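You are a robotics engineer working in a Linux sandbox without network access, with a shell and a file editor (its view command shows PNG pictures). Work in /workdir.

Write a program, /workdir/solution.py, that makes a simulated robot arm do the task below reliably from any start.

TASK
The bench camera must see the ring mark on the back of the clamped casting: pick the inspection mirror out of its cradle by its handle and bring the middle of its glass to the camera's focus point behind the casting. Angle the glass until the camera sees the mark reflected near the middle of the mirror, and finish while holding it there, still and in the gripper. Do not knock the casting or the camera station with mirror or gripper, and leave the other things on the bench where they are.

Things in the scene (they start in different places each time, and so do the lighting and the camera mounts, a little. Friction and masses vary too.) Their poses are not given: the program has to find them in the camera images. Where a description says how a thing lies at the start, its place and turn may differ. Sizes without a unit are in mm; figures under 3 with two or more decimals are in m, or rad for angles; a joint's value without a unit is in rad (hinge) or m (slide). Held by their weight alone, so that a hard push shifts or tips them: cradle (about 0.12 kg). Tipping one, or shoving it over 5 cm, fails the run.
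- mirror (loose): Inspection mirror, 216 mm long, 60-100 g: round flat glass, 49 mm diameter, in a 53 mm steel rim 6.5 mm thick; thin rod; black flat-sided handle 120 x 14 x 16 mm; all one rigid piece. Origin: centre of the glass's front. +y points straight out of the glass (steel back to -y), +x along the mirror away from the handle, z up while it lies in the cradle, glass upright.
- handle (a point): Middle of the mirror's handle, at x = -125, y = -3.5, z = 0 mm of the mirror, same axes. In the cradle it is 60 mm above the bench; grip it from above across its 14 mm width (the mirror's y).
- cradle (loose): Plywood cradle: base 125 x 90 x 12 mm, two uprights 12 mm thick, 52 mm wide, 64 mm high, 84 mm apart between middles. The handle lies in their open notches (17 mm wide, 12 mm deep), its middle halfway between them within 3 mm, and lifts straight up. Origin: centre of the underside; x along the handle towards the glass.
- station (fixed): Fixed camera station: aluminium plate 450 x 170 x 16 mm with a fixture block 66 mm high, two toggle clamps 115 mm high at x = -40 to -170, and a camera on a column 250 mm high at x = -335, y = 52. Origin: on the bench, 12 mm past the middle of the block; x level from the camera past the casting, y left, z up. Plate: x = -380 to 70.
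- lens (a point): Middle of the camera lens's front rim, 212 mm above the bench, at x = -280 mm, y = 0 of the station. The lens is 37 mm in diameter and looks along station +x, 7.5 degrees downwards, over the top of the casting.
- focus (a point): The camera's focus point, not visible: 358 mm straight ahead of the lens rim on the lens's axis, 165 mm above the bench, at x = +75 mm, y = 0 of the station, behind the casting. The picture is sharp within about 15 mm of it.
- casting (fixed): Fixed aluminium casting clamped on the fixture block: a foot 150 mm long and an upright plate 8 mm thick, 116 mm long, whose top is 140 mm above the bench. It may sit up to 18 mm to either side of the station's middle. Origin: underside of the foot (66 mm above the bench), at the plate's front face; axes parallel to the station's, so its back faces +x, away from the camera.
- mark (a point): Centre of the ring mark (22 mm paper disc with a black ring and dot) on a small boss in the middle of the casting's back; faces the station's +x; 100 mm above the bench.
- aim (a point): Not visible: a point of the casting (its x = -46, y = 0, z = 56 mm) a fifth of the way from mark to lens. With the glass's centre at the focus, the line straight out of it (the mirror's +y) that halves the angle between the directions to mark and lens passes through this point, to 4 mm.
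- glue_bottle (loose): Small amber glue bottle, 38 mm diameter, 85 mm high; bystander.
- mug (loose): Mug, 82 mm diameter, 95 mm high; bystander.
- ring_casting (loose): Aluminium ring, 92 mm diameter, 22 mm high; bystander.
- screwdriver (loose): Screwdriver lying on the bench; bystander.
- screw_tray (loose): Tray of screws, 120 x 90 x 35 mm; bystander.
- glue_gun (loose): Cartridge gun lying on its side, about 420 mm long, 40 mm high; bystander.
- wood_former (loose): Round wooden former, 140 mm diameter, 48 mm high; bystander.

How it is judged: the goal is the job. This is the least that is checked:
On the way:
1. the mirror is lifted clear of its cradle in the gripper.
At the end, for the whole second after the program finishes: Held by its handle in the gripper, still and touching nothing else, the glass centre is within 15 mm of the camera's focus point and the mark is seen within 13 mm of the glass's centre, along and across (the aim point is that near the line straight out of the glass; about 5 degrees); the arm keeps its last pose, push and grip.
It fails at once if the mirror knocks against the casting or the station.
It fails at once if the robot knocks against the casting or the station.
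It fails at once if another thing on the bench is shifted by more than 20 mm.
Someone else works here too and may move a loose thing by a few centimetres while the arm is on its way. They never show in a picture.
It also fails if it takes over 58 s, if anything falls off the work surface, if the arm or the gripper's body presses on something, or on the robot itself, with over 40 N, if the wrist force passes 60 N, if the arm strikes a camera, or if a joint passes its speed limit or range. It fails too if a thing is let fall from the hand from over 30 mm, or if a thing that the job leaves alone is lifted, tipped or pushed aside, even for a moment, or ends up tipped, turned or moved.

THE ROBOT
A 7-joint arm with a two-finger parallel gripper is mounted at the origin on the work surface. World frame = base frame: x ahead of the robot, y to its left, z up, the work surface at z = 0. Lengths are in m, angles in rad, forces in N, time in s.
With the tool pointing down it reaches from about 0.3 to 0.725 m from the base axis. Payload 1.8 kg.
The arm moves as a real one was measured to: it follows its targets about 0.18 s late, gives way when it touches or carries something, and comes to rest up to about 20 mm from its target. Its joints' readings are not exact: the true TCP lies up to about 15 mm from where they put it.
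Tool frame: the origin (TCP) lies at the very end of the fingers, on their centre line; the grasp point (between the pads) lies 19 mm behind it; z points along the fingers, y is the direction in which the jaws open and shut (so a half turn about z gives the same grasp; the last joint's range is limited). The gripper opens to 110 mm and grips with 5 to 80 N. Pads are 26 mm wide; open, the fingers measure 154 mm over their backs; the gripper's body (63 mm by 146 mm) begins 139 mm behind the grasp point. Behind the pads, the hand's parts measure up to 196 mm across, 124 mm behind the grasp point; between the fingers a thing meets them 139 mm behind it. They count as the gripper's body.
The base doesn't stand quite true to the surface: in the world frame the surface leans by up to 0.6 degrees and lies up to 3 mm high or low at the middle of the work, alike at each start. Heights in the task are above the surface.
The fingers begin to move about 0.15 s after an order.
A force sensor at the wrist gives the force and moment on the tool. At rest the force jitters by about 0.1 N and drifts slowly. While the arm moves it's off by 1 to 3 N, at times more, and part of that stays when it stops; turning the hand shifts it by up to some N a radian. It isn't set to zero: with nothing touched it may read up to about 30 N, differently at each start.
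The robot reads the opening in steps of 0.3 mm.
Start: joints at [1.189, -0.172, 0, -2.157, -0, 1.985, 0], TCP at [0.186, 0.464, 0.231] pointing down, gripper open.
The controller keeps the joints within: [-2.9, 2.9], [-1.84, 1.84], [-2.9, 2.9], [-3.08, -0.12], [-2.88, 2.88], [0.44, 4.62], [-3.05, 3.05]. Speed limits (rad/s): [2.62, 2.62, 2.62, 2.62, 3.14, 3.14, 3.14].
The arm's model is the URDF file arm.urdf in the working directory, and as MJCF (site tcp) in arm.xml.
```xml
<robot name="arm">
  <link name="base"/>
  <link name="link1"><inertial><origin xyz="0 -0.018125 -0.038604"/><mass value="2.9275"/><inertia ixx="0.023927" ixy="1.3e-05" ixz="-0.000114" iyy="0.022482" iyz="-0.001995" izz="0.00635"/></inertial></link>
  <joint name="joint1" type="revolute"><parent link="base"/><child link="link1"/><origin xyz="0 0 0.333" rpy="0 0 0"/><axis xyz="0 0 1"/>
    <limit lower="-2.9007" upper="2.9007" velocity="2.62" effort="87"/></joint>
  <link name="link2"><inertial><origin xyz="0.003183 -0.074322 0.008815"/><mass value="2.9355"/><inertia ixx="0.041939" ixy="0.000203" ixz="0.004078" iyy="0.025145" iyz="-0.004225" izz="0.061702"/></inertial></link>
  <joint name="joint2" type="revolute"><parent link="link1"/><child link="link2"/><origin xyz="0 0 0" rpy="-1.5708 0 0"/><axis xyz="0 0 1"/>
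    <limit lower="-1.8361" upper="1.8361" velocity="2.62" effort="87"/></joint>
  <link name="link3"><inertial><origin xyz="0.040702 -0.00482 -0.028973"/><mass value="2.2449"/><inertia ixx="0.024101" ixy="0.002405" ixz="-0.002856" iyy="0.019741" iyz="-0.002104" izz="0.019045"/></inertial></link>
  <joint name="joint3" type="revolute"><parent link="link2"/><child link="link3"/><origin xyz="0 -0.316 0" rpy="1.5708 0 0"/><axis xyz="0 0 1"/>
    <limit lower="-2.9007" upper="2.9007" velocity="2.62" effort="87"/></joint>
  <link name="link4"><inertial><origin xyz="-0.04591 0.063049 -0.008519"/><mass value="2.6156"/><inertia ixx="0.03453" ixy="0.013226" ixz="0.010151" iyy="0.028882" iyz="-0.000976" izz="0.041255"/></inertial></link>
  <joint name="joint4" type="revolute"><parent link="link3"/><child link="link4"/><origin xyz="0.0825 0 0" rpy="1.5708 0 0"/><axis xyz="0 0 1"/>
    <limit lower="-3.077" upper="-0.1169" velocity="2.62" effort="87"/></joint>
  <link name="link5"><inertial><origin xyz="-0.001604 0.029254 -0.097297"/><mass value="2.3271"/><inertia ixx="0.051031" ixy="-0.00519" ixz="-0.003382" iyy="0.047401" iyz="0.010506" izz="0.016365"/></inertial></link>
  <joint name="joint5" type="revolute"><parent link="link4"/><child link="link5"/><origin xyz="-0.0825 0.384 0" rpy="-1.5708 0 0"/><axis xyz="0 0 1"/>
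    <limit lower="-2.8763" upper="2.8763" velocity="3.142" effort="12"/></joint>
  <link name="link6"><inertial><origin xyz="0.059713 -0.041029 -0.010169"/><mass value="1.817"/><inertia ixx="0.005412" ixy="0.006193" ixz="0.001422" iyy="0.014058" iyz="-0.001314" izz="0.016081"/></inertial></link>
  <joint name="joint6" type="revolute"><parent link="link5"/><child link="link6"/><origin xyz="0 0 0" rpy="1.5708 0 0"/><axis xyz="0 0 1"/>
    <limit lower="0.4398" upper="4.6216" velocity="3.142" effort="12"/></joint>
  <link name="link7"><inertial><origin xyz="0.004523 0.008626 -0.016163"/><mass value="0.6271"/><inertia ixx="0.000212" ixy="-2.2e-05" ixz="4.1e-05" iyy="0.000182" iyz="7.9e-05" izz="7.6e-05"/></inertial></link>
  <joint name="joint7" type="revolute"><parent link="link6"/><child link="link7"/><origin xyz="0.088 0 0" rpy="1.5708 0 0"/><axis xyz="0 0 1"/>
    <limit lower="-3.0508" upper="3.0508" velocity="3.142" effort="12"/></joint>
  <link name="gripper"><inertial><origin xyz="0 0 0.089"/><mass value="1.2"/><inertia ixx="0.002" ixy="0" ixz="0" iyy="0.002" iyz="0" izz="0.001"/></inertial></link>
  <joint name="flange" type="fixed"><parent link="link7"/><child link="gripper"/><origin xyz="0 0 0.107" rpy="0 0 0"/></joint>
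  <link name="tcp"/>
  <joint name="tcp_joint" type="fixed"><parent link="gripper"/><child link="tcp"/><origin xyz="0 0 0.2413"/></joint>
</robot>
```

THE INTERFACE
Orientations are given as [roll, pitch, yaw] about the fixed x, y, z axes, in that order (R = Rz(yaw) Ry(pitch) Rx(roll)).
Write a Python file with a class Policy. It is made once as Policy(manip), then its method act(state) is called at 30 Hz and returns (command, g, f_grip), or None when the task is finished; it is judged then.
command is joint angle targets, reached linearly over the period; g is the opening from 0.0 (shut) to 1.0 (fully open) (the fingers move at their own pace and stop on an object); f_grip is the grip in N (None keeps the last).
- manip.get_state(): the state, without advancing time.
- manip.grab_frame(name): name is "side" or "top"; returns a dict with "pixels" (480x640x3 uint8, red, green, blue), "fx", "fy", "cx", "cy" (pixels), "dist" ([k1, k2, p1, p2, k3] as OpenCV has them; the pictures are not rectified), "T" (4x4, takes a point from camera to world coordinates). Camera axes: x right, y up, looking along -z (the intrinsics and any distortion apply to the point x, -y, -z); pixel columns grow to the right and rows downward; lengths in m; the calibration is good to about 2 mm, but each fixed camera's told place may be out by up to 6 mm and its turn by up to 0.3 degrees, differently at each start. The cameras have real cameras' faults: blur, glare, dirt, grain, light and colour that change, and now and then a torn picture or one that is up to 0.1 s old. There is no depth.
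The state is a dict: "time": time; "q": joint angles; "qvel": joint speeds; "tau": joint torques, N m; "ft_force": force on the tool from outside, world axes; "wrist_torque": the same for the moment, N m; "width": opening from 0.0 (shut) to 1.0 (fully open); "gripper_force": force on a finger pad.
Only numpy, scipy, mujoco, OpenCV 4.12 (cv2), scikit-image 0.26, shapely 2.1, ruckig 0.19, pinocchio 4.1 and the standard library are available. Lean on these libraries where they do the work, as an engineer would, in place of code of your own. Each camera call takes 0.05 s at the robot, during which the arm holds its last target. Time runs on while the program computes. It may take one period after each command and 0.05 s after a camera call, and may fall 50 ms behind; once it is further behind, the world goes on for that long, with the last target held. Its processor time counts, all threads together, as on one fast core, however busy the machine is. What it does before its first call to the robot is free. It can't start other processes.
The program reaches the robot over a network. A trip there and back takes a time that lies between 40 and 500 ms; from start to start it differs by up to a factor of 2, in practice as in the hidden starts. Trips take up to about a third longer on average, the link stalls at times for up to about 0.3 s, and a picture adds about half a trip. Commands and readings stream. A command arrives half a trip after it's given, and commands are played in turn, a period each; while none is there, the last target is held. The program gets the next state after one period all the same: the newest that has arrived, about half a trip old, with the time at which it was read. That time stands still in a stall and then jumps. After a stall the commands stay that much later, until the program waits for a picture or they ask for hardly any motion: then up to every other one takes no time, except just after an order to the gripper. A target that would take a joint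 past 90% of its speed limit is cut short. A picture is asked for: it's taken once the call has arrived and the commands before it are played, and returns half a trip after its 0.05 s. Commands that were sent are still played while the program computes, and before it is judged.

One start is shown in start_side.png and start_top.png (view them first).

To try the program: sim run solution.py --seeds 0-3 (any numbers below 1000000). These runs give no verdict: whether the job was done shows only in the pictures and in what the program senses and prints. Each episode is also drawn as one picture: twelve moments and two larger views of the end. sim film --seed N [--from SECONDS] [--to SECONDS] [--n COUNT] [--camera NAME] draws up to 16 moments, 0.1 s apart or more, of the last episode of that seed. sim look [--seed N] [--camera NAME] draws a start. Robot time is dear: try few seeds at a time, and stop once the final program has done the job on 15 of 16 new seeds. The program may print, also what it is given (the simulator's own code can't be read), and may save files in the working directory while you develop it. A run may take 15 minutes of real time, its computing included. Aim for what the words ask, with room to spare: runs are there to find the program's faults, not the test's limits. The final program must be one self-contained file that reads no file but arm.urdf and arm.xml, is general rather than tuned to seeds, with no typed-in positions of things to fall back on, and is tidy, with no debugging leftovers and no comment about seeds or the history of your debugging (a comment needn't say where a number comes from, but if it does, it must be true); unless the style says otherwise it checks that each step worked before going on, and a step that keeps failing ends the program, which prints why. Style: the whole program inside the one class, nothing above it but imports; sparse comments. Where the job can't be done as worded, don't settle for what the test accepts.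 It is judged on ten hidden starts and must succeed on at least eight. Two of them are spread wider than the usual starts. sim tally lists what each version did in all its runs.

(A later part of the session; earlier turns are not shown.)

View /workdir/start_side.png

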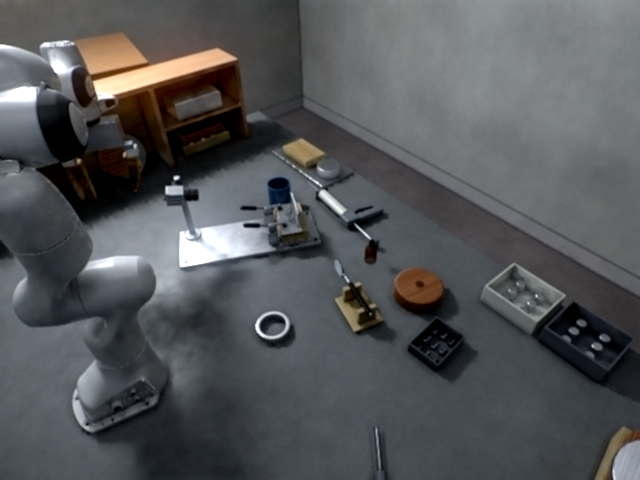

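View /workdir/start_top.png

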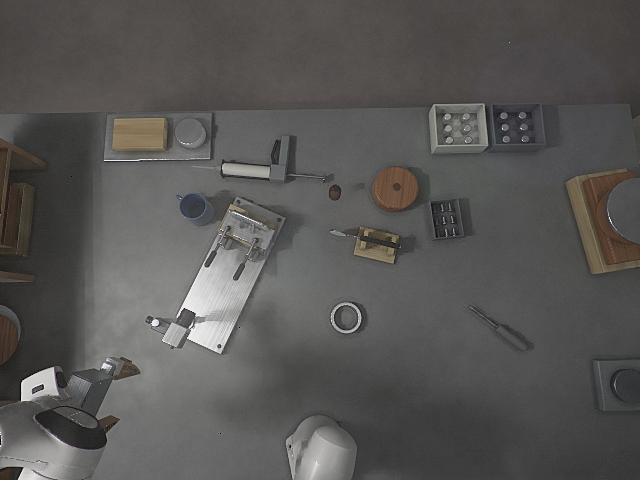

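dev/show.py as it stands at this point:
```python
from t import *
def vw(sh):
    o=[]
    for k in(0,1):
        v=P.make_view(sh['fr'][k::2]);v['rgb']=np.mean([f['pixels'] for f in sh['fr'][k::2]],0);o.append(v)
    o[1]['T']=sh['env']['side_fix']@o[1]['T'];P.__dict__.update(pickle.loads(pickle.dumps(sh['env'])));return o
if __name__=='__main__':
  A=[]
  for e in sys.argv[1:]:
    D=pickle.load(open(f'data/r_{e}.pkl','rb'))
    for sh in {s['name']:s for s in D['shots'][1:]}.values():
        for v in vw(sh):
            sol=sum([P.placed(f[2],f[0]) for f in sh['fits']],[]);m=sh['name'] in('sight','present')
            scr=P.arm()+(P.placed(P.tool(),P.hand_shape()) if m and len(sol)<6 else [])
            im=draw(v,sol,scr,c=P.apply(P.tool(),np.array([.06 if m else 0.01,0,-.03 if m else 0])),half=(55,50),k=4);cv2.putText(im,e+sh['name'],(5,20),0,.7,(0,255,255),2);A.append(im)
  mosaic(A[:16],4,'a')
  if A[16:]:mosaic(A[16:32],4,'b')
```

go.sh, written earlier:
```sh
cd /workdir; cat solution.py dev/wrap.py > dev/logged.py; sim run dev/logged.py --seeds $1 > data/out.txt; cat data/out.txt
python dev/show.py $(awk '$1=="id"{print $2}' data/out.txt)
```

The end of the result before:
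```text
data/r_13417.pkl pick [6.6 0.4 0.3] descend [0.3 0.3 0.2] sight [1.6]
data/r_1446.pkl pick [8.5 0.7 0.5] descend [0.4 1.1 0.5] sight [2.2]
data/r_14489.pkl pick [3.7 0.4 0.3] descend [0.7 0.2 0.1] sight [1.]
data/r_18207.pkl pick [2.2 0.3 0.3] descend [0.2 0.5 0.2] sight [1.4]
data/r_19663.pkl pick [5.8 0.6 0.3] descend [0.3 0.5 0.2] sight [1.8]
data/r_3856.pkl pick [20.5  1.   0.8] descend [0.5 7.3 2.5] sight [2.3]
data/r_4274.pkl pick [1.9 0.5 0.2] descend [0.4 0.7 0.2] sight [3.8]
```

```bash
cd /workdir; bash dev/go.sh 10-13
```

View /workdir/data/a.png

View /workdir/data/b.png

```text
seed 10: ran (34.03 s, 1.25 s of it while the program computed)
  peaks (forces smoothed over 0.04 s; joint_speed as a share of its limit): {'wrist_N': 7.32, 'joint_speed': 0.68}
  printed:
    survey 1.6 track [ 0. -0.  0.  0. -0.  0.] off [0. 0. 0.]
        fit 3 [ 0.2 -0.1  0.   0.   0.   0. ] 0.28
        fit 3 [-1.1 -0.7  0.   0.   0.  -0. ] 0.04
    pick 9.6 track [ 2.  -0.1 -1.7 -0.6 -0.1  0.9] off [0. 0. 0.]
        fit 7 [ 4.6 -4.6 -4.8 -0.   0.  -0. ] 0.35
        fit 11 [ 0.5 -1.2  0.   0.   0.  34.4] 0.48
    descend 14.4 track [ 1.3  1.   0.  -0.9 -1.3  0.6] off [-1.5  5.4  5.8]
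        fit 7 [-1.7 -1.5 -1.   0.   0.   0. ] 0.33
        fit 11 [-0.   0.2  0.   0.   0.   0.8] 0.45
    <genexpr> 22.4 track [-0.2  7.   0.6 -6.7 -0.1 18.9] off [-3.8  4.9  6.4]
        fit 4 [-12.6  -2.4  -6.1  -0.    5.6   0. ] 0.37
    present 29.0 track [ 0.1 -0.8  0.  -1.1 -1.2 -1.3] off [-10.9  -5.3  -0.6]
        fit 4 [  5.4   0.3  -0.2   0.    7.5 -13.5] 0.45
    present 32.6 track [ 1.   0.8  0.4 -0.9 -1.6  2.9] off [-7.9 -0.8 -0. ]
        fit 4 [  4.8   0.7  -0.5   0.    4.6 -14.8] 0.46
    Done: the glass is 0.7 mm from the focus and points 0.5 mm from the aim.
    id 14542
seed 11: ran (44.1 s, 1.99 s of it while the program computed)
  peaks (forces smoothed over 0.04 s; joint_speed as a share of its limit): {'wrist_N': 3.03, 'joint_speed': 0.69}
  printed:
    survey 1.8 track [-0.  0.  0.  0. -0.  0.] off [0. 0. 0.]
    survey 4.3 track [ 0.  0.  0.  0. -0. -0.] off [0. 0. 0.]
        fit 3 [ 2.7  0.6  0.   0.   0.  -0. ] 0.31
        fit 3 [-0.7 -1.3  0.   0.   0.  -0. ] 0.02
    pick 12.7 track [ 1.6 -2.2 -0.8 -4.6 -7.8  1.3] off [0. 0. 0.]
        fit 7 [  0.4 -11.3   2.3  -0.    0.    0. ] 0.38
        fit 11 [-1.1  0.   0.   0.   0.  -0.6] 0.42
    descend 17.7 track [ 1.2 -1.9 -0.8 -3.6 -5.2 -1.9] off [-9.1  6.8 -2.2]
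        fit 7 [-0.5 -0.6  0.3 -0.  -0.  -0. ] 0.34
        fit 11 [ 1.3 -0.1  0.   0.   0.  -2.1] 0.39
    <genexpr> 27.4 track [ 3.6  6.   0.  -7.5  1.4 15.9] off [-9.7  6.8 -2.7]
        fit 4 [-9.5 -8.6 -6.3 -0.  15.4 -0. ] 0.33
    present 31.6 track [ 0.7 -0.2  0.1 -1.5  0.3  0.1] off [-14.7  -5.8  -7.2]
        fit 4 [ 1.7 -1.7 -5.  -0.   1.6 -5.6] 0.35
    present 37.1 track [-0.2  0.9  1.6  3.1 -5.2  1.6] off [-11.4  -8.1 -10.9]
        fit 4 [ 1.5 -1.6 -4.6  0.   0.6 -7.5] 0.35
    present 42.5 track [-0.  -0.9  0.2 -3.6  2.2 -1.4] off [-11.7  -8.  -10.6]
        fit 4 [ 1.9 -1.3 -4.9  0.   3.7 -4.8] 0.36
    Done: the glass is 1.0 mm from the focus and points 1.2 mm from the aim.
    id 11118
seed 12: ran (30.27 s, 1.3 s of it while the program computed)
  peaks (forces smoothed over 0.04 s; joint_speed as a share of its limit): {'wrist_N': 2.98, 'joint_speed': 0.68}
  printed:
    survey 1.4 track [-0. -0.  0. -0. -0.  0.] off [0. 0. 0.]
        fit 3 [-0.2 -0.1  0.   0.   0.   0. ] 0.28
        fit 3 [ 1.1 -0.1  0.   0.   0.   0. ] 0.1
    pick 9.3 track [ 1.6 -2.1 -1.  -2.3 -2.2 -1. ] off [0. 0. 0.]
        fit 7 [12.9 -9.5 -7.4  0.  -0.   0. ] 0.32
        fit 11 [ 0.4 -0.2  0.   0.   0.  -3.1] 0.5
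    descend 13.9 track [ 0.7 -2.1 -1.3 -5.6 -2.4 -1.6] off [-2.6 14.  10.5]
        fit 7 [-0.2 -0.2  1.1 -0.  -0.   0. ] 0.31
        fit 11 [-0.5 -0.2  0.   0.   0.   4.6] 0.48
    <genexpr> 23.2 track [ -4.5   6.   -6.4 -13.9  12.2  19.6] off [-2.7 14.1  9.3]
        fit 4 [-13.3  -9.8  -6.9  -0.   36.2  -0. ] 0.43
    present 27.0 track [ 0.9  0.5  0.4 -1.  -1.   0.9] off [-7.7 -2.3  4.2]
        fit 4 [ -0.4  -3.4   1.3  -0.    3.6 -13.4] 0.47
    present 28.8 track [ 0.2  0.4  0.7 -1.3 -1.3  0.9] off [-7.  -5.1  6.5]
        fit 4 [ 0.4 -3.5  0.8 -0.   5.3 -7.9] 0.47
    Done: the glass is 1.3 mm from the focus and points 0.4 mm from the aim.
    id 24509
seed 13: ran (35.51 s, 1.27 s of it while the program computed)
  peaks (forces smoothed over 0.04 s; joint_speed as a share of its limit): {'wrist_N': 2.76, 'joint_speed': 0.66}
  printed:
    survey 1.6 track [ 0. -0. -0.  0.  0. -0.] off [0. 0. 0.]
        fit 3 [-1.  -0.5  0.   0.   0.   0. ] 0.31
        fit 3 [-2.5  1.5  0.   0.   0.   0. ] 0.1
    pick 9.7 track [ 2.1 -2.3 -0.4 -2.4 -4.5  0.1] off [0. 0. 0.]
        fit 7 [14.2 -4.  -5.8  0.   0.  -0. ] 0.25
        fit 11 [-1.3 -0.1  0.   0.   0.  -3.2] 0.49
    descend 14.6 track [ 0.9 -1.3 -1.  -2.7 -1.9  0.2] off [ 0.1 12.9  9.2]
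        fit 7 [-1.2 -0.4 -0.3  0.  -0.   0. ] 0.22
        fit 11 [ 0.5 -0.1  0.   0.   0.   3.2] 0.47
    <genexpr> 23.3 track [ 5.8  8.3  1.7 -8.7 -0.  23.3] off [-0.7 11.8  9.3]
        fit 4 [-8.5 -3.7 -6.9  0.  13.8 -0. ] 0.43
    present 29.8 track [-0.9 -0.5 -1.1  0.1  1.5 -0.8] off [-4.4  3.1  2.8]
        fit 4 [ -2.6  -1.6   1.5  -0.    5.9 -10.1] 0.44
    present 34.0 track [ 0.3  0.1 -0.2  0.5  0.1 -0.4] off [-6.4  0.9  4.2]
        fit 4 [-2.  -1.7  0.8 -0.   4.  -9.7] 0.42
    Done: the glass is 1.3 mm from the focus and points 1.2 mm from the aim.
    id 5549
seed 10 drawn, picture: /workdir/pics/film_23_10.png
seed 11 drawn, picture: /workdir/pics/film_23_11.png
seed 12 drawn, picture: /workdir/pics/film_23_12.png
seed 13 drawn, picture: /workdir/pics/film_23_13.png
4 run
```

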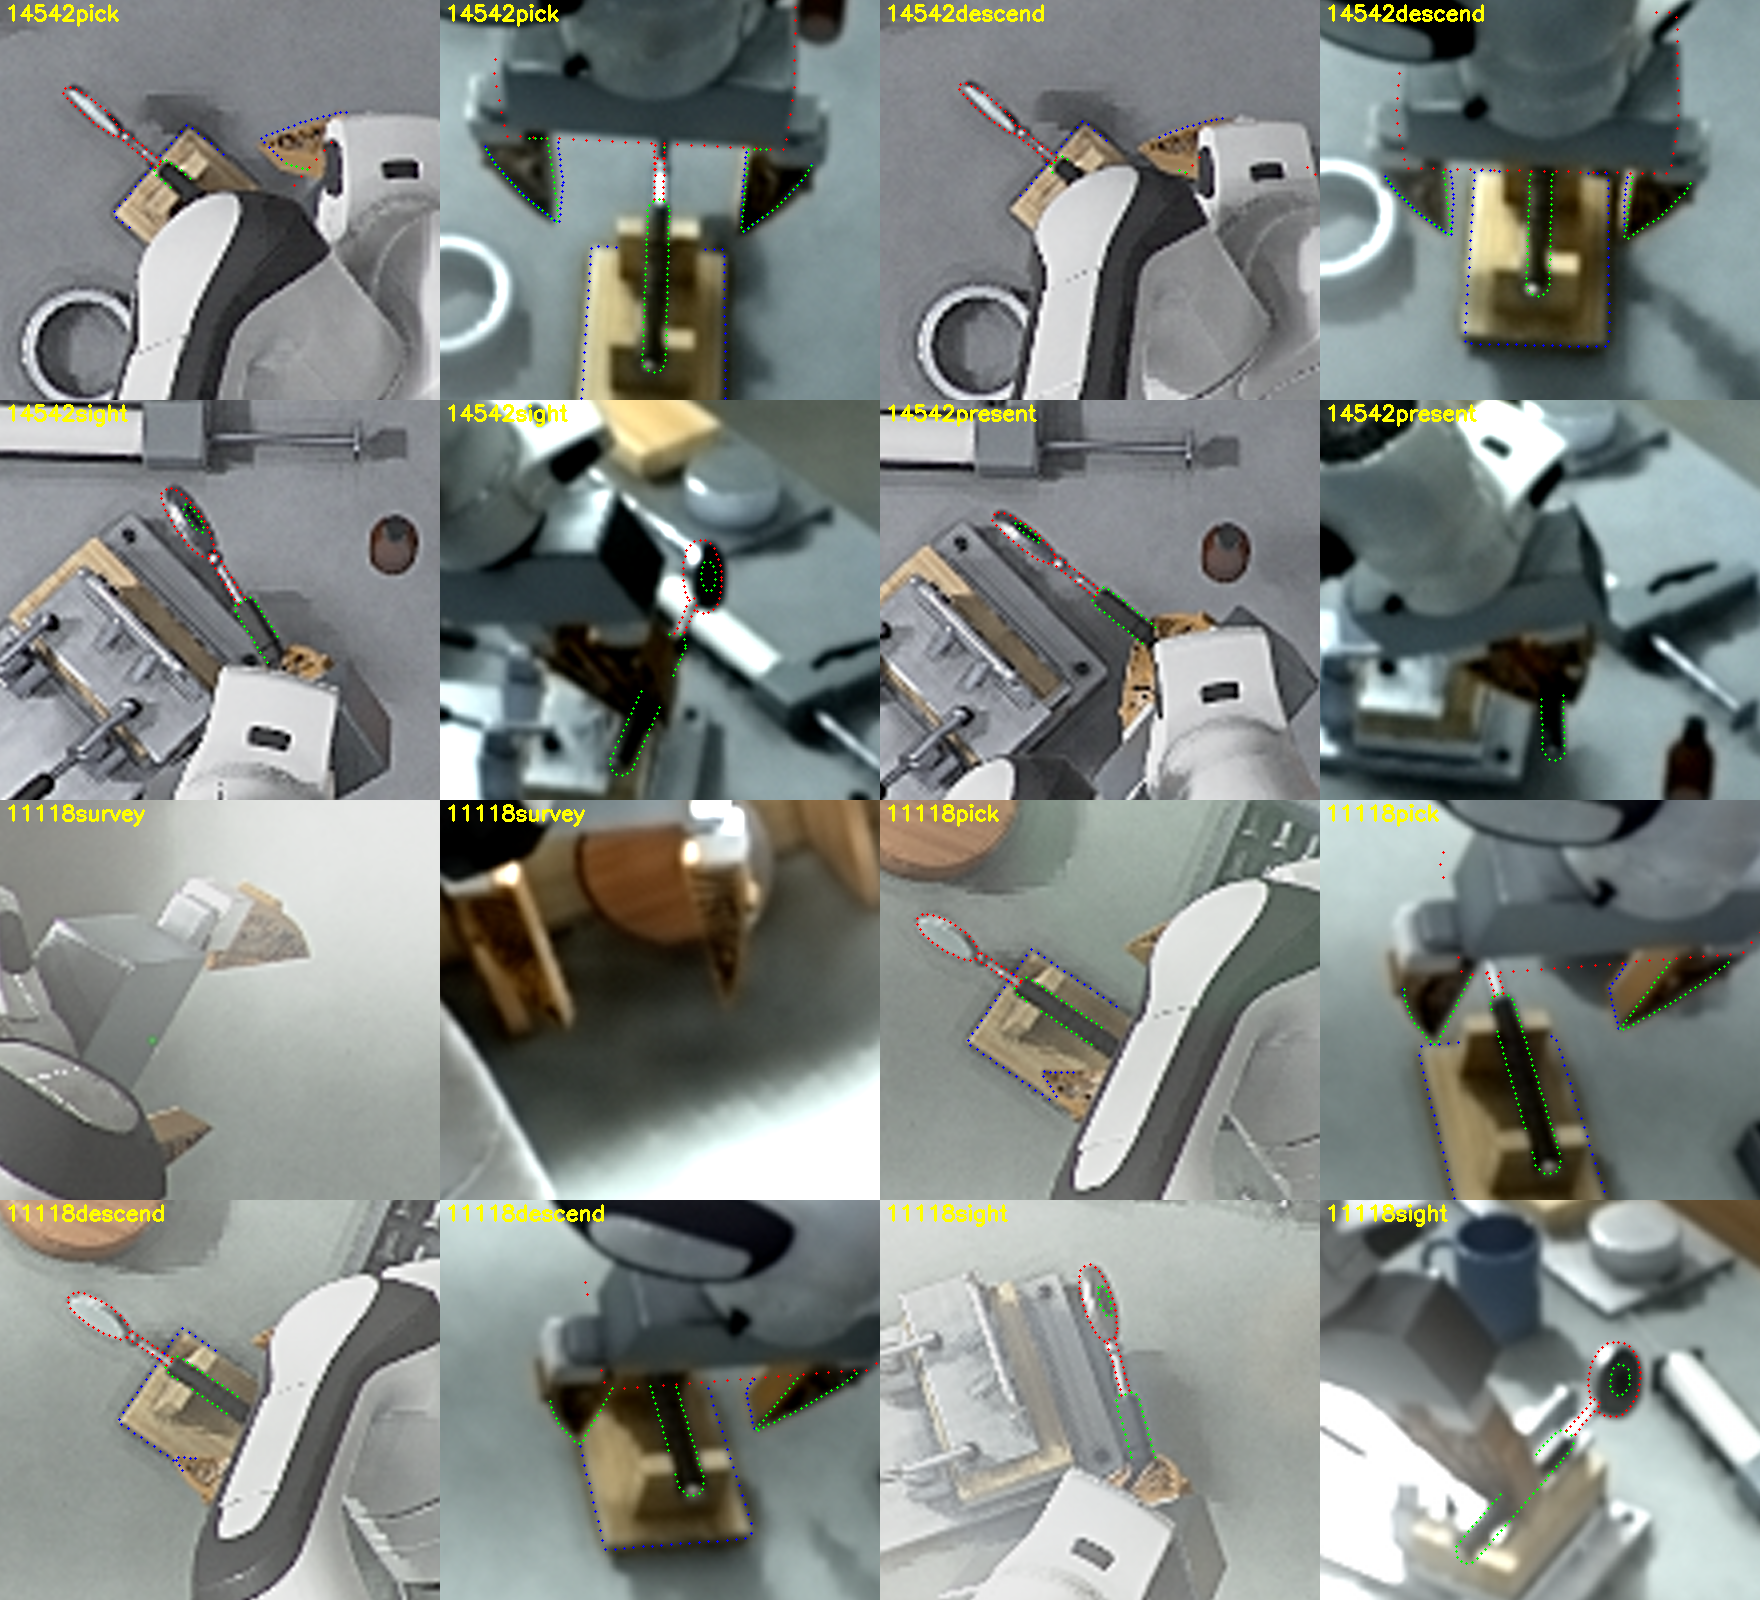

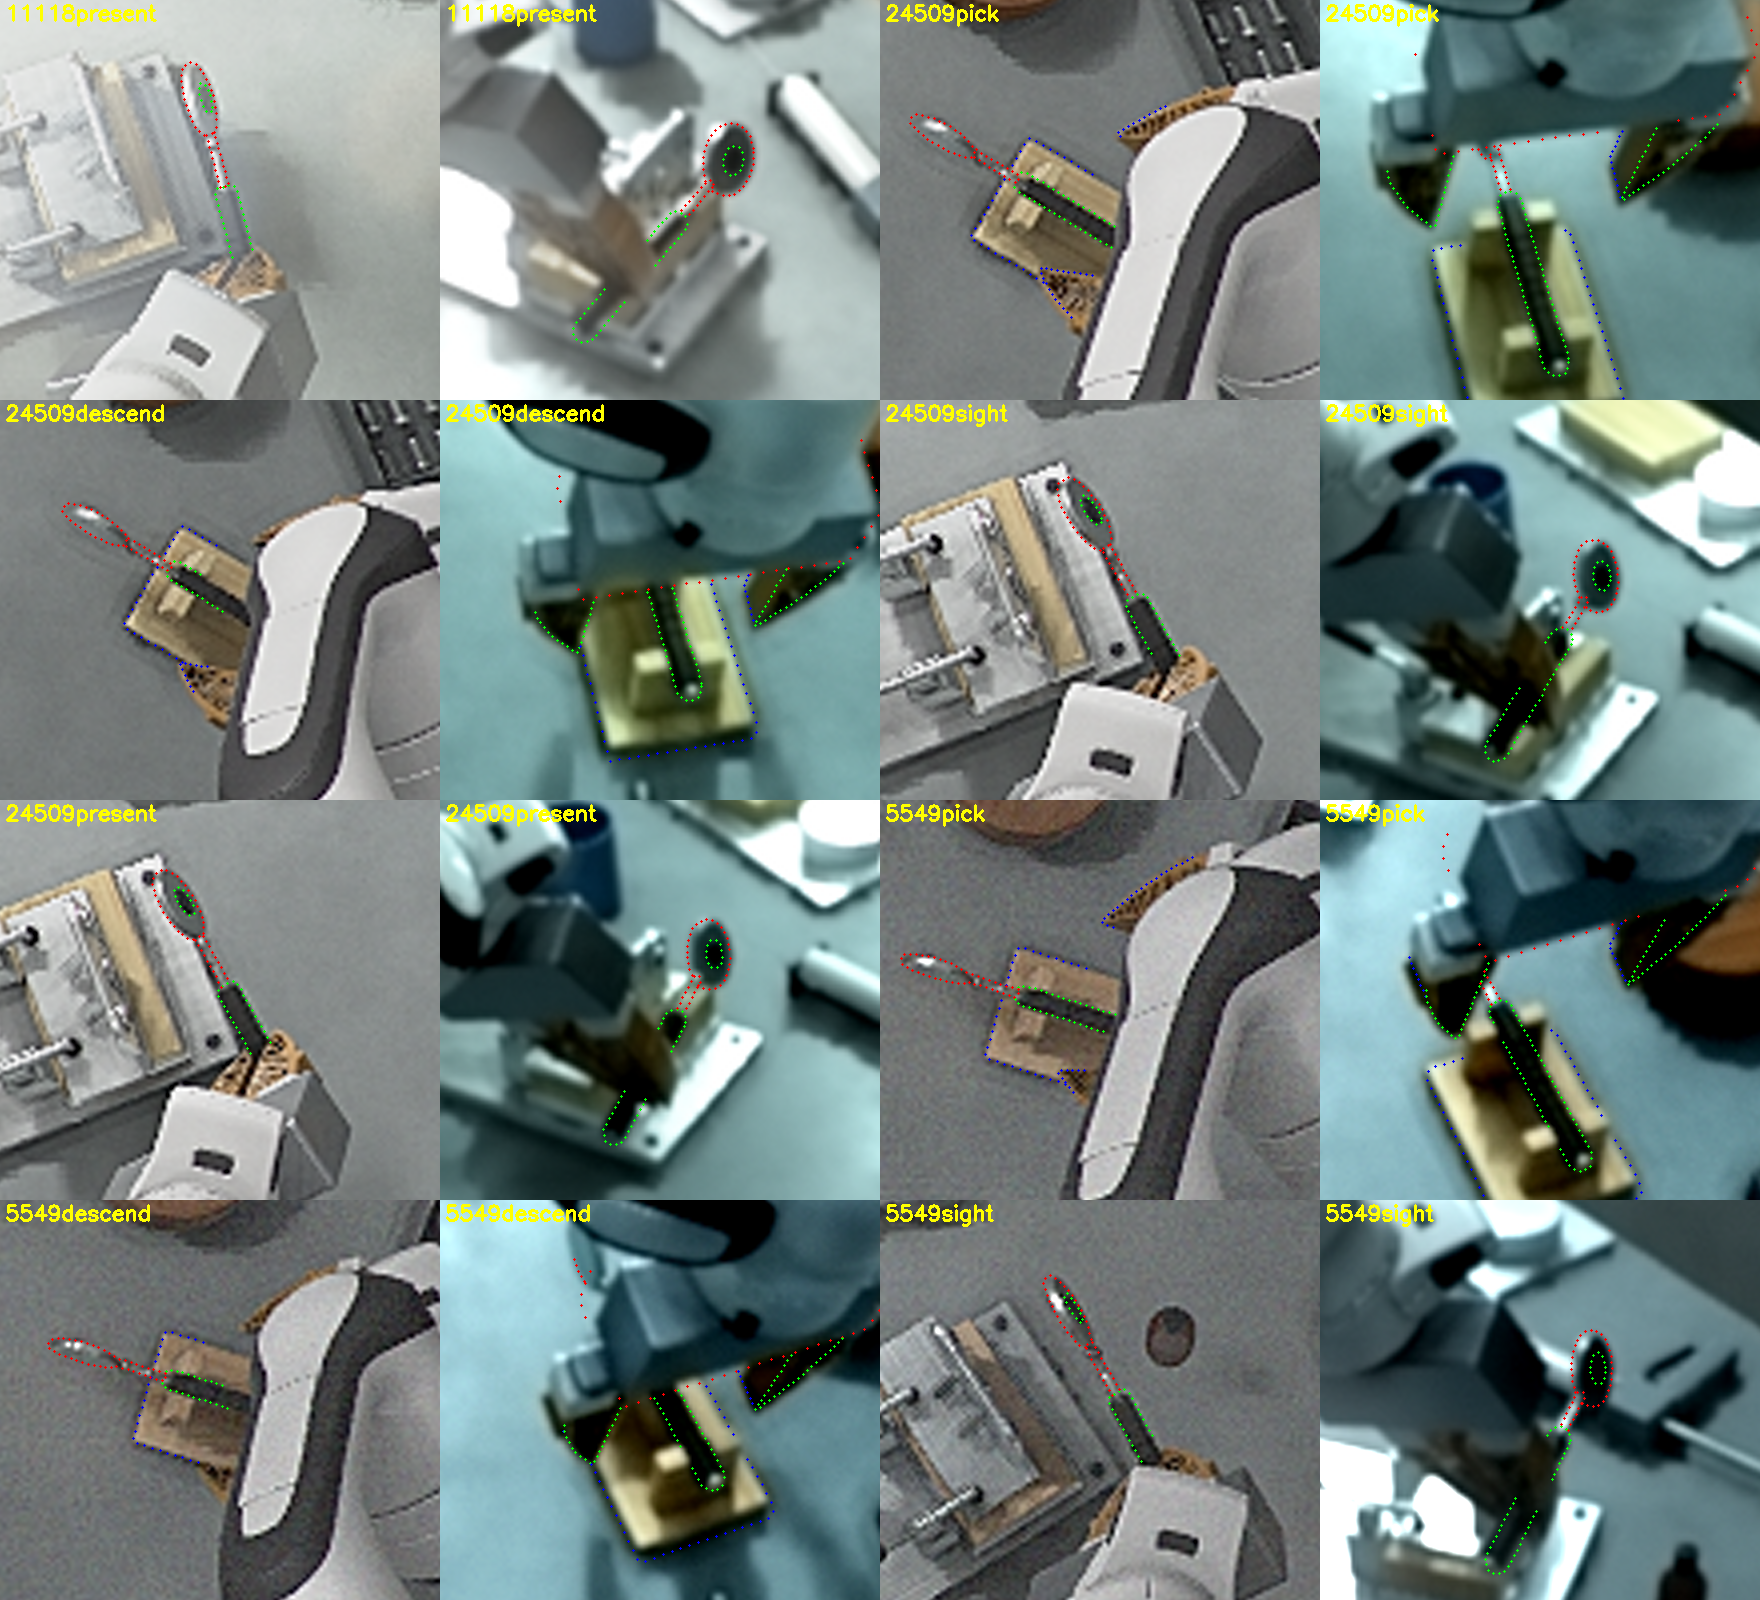

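```bash
cd /workdir; cat > dev/n.py <<'E'
from show import *
A=[]
for e in(11118,14542,24509,5549):
    D=pickle.load(open(f'data/r_{e}.pkl','rb'))
    for s in D['shots']:
        if s['name']=='survey':print(e,(np.array([f[3] for f in s['fits']])*100).astype(int));s0=s
    s0['env']=D['shots'][-1]['env'];V=vw(s0);print(rel(P.station,P.casting),rel(np.eye(4),P.station))
    A+=[draw(v,P.placed(P.station,P.station_shape)+P.placed(P.casting,P.casting_shape),half=(105,75),k=4) for v in V]
mosaic(A[:4],2,'a')
D=pickle.load(open('data/r_14542.pkl','rb'));L=D['log'];F=np.array([l[0]['ft_force'] for l in L]);F-=F[0];i=np.linalg.norm(F,axis=1).argmax()
for k in range(i-12,i+30,2):print(round(L[k][0]['time'],2),F[k],round(L[k][0]['width']*110,1),round(L[k][0]['gripper_force'],1),P.fk(L[k][0]['q'])[:3,3]*1000)
E
python dev/n.py
```

View /workdir/data/a.png

```text
11118 [10  8  9 12  8  6 44 36 10  9  8  8 15 15 13  9 27]
11118 [10  9 19 38  9 13 43 36 10  9 13 10  6  7 14 15 31 35 31  1 31]
[-3.  16.3 66.   0.   0.  -0. ] [590.3 111.2   0.    0.    0.  -67.1]
14542 [29 58 19 17 17 13 56 49 12 11 15 15  9 10  8 10 43 43 28  4 59]
[ -3.  -10.5  66.    0.    0.   -0. ] [615.8 145.4   0.    0.    0.  -44.5]
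24509 [31 56 17 27 16 13 55 52 18 17  8 11  8 10 15 15 44 45 28 10 53]
[-3.  -6.8 66.   0.   0.  -0. ] [576.8 245.1   0.    0.    0.  -67. ]
5549 [32 62 15 21 23 15 54 48 12 11 15 12 11 11 16 17 54 52 30  9 60]
[-3.  17.3 66.   0.   0.  -0. ] [626.8  55.5   0.    0.    0.  -57.5]
4.72 [ 3.   0.9 -0.7] 110.0 0.0 [465.6 193.3 378.6]
4.78 [ 1.8  1.1 -0.7] 110.0 0.0 [481.8 147.4 378.7]
4.8 [2.9 0.3 0.7] 110.0 0.0 [485.5 134.  378.7]
4.8 [2.9 0.3 0.7] 110.0 0.0 [485.5 134.  378.7]
4.8 [2.9 0.3 0.7] 110.0 0.0 [485.5 134.  378.7]
5.03 [-0.3 -7.5  0. ] 110.0 0.0 [496.6 -43.9 376.1]
5.12 [-2.1 -7.9 -1.6] 110.0 0.0 [487.8 -83.2 375.1]
5.19 [-2.1 -4.5 -1.1] 110.0 0.0 [482.3 -96.1 375.2]
5.24 [-0.2  0.6  0.2] 110.0 0.0 [480.4 -96.7 375.7]
5.32 [1.8 4.2 0.6] 110.0 0.0 [478.3 -99.6 376.1]
5.37 [ 2.  5. -0.] 110.0 0.0 [ 475.8 -108.1  375.5]
5.46 [ 1.2  0.8 -0. ] 110.0 0.0 [ 467.  -136.8  372.4]
5.52 [ 0.4 -0.   0.5] 110.0 0.0 [ 459.1 -158.8  369. ]
5.54 [-0.1 -1.4 -0.2] 110.0 0.0 [ 455.5 -167.8  367.3]
5.54 [-0.1 -1.4 -0.2] 110.0 0.0 [ 455.5 -167.8  367.3]
5.72 [-1.3 -2.7  0.8] 110.0 0.0 [ 435.6 -205.6  351.5]
5.79 [-1.4 -1.7  0.7] 110.0 0.0 [ 434.3 -205.8  343.5]
5.86 [ 0.  -0.1  1.2] 110.0 0.0 [ 435.8 -202.9  332.8]
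5.92 [-0.3  0.6  2. ] 110.0 0.0 [ 438.5 -200.   320.9]
5.97 [-0.5  1.1  0.9] 110.0 0.0 [ 442.  -197.6  306.7]
6.06 [-0.4  0.6  1.5] 110.0 0.0 [ 446.9 -195.4  283.2]
```

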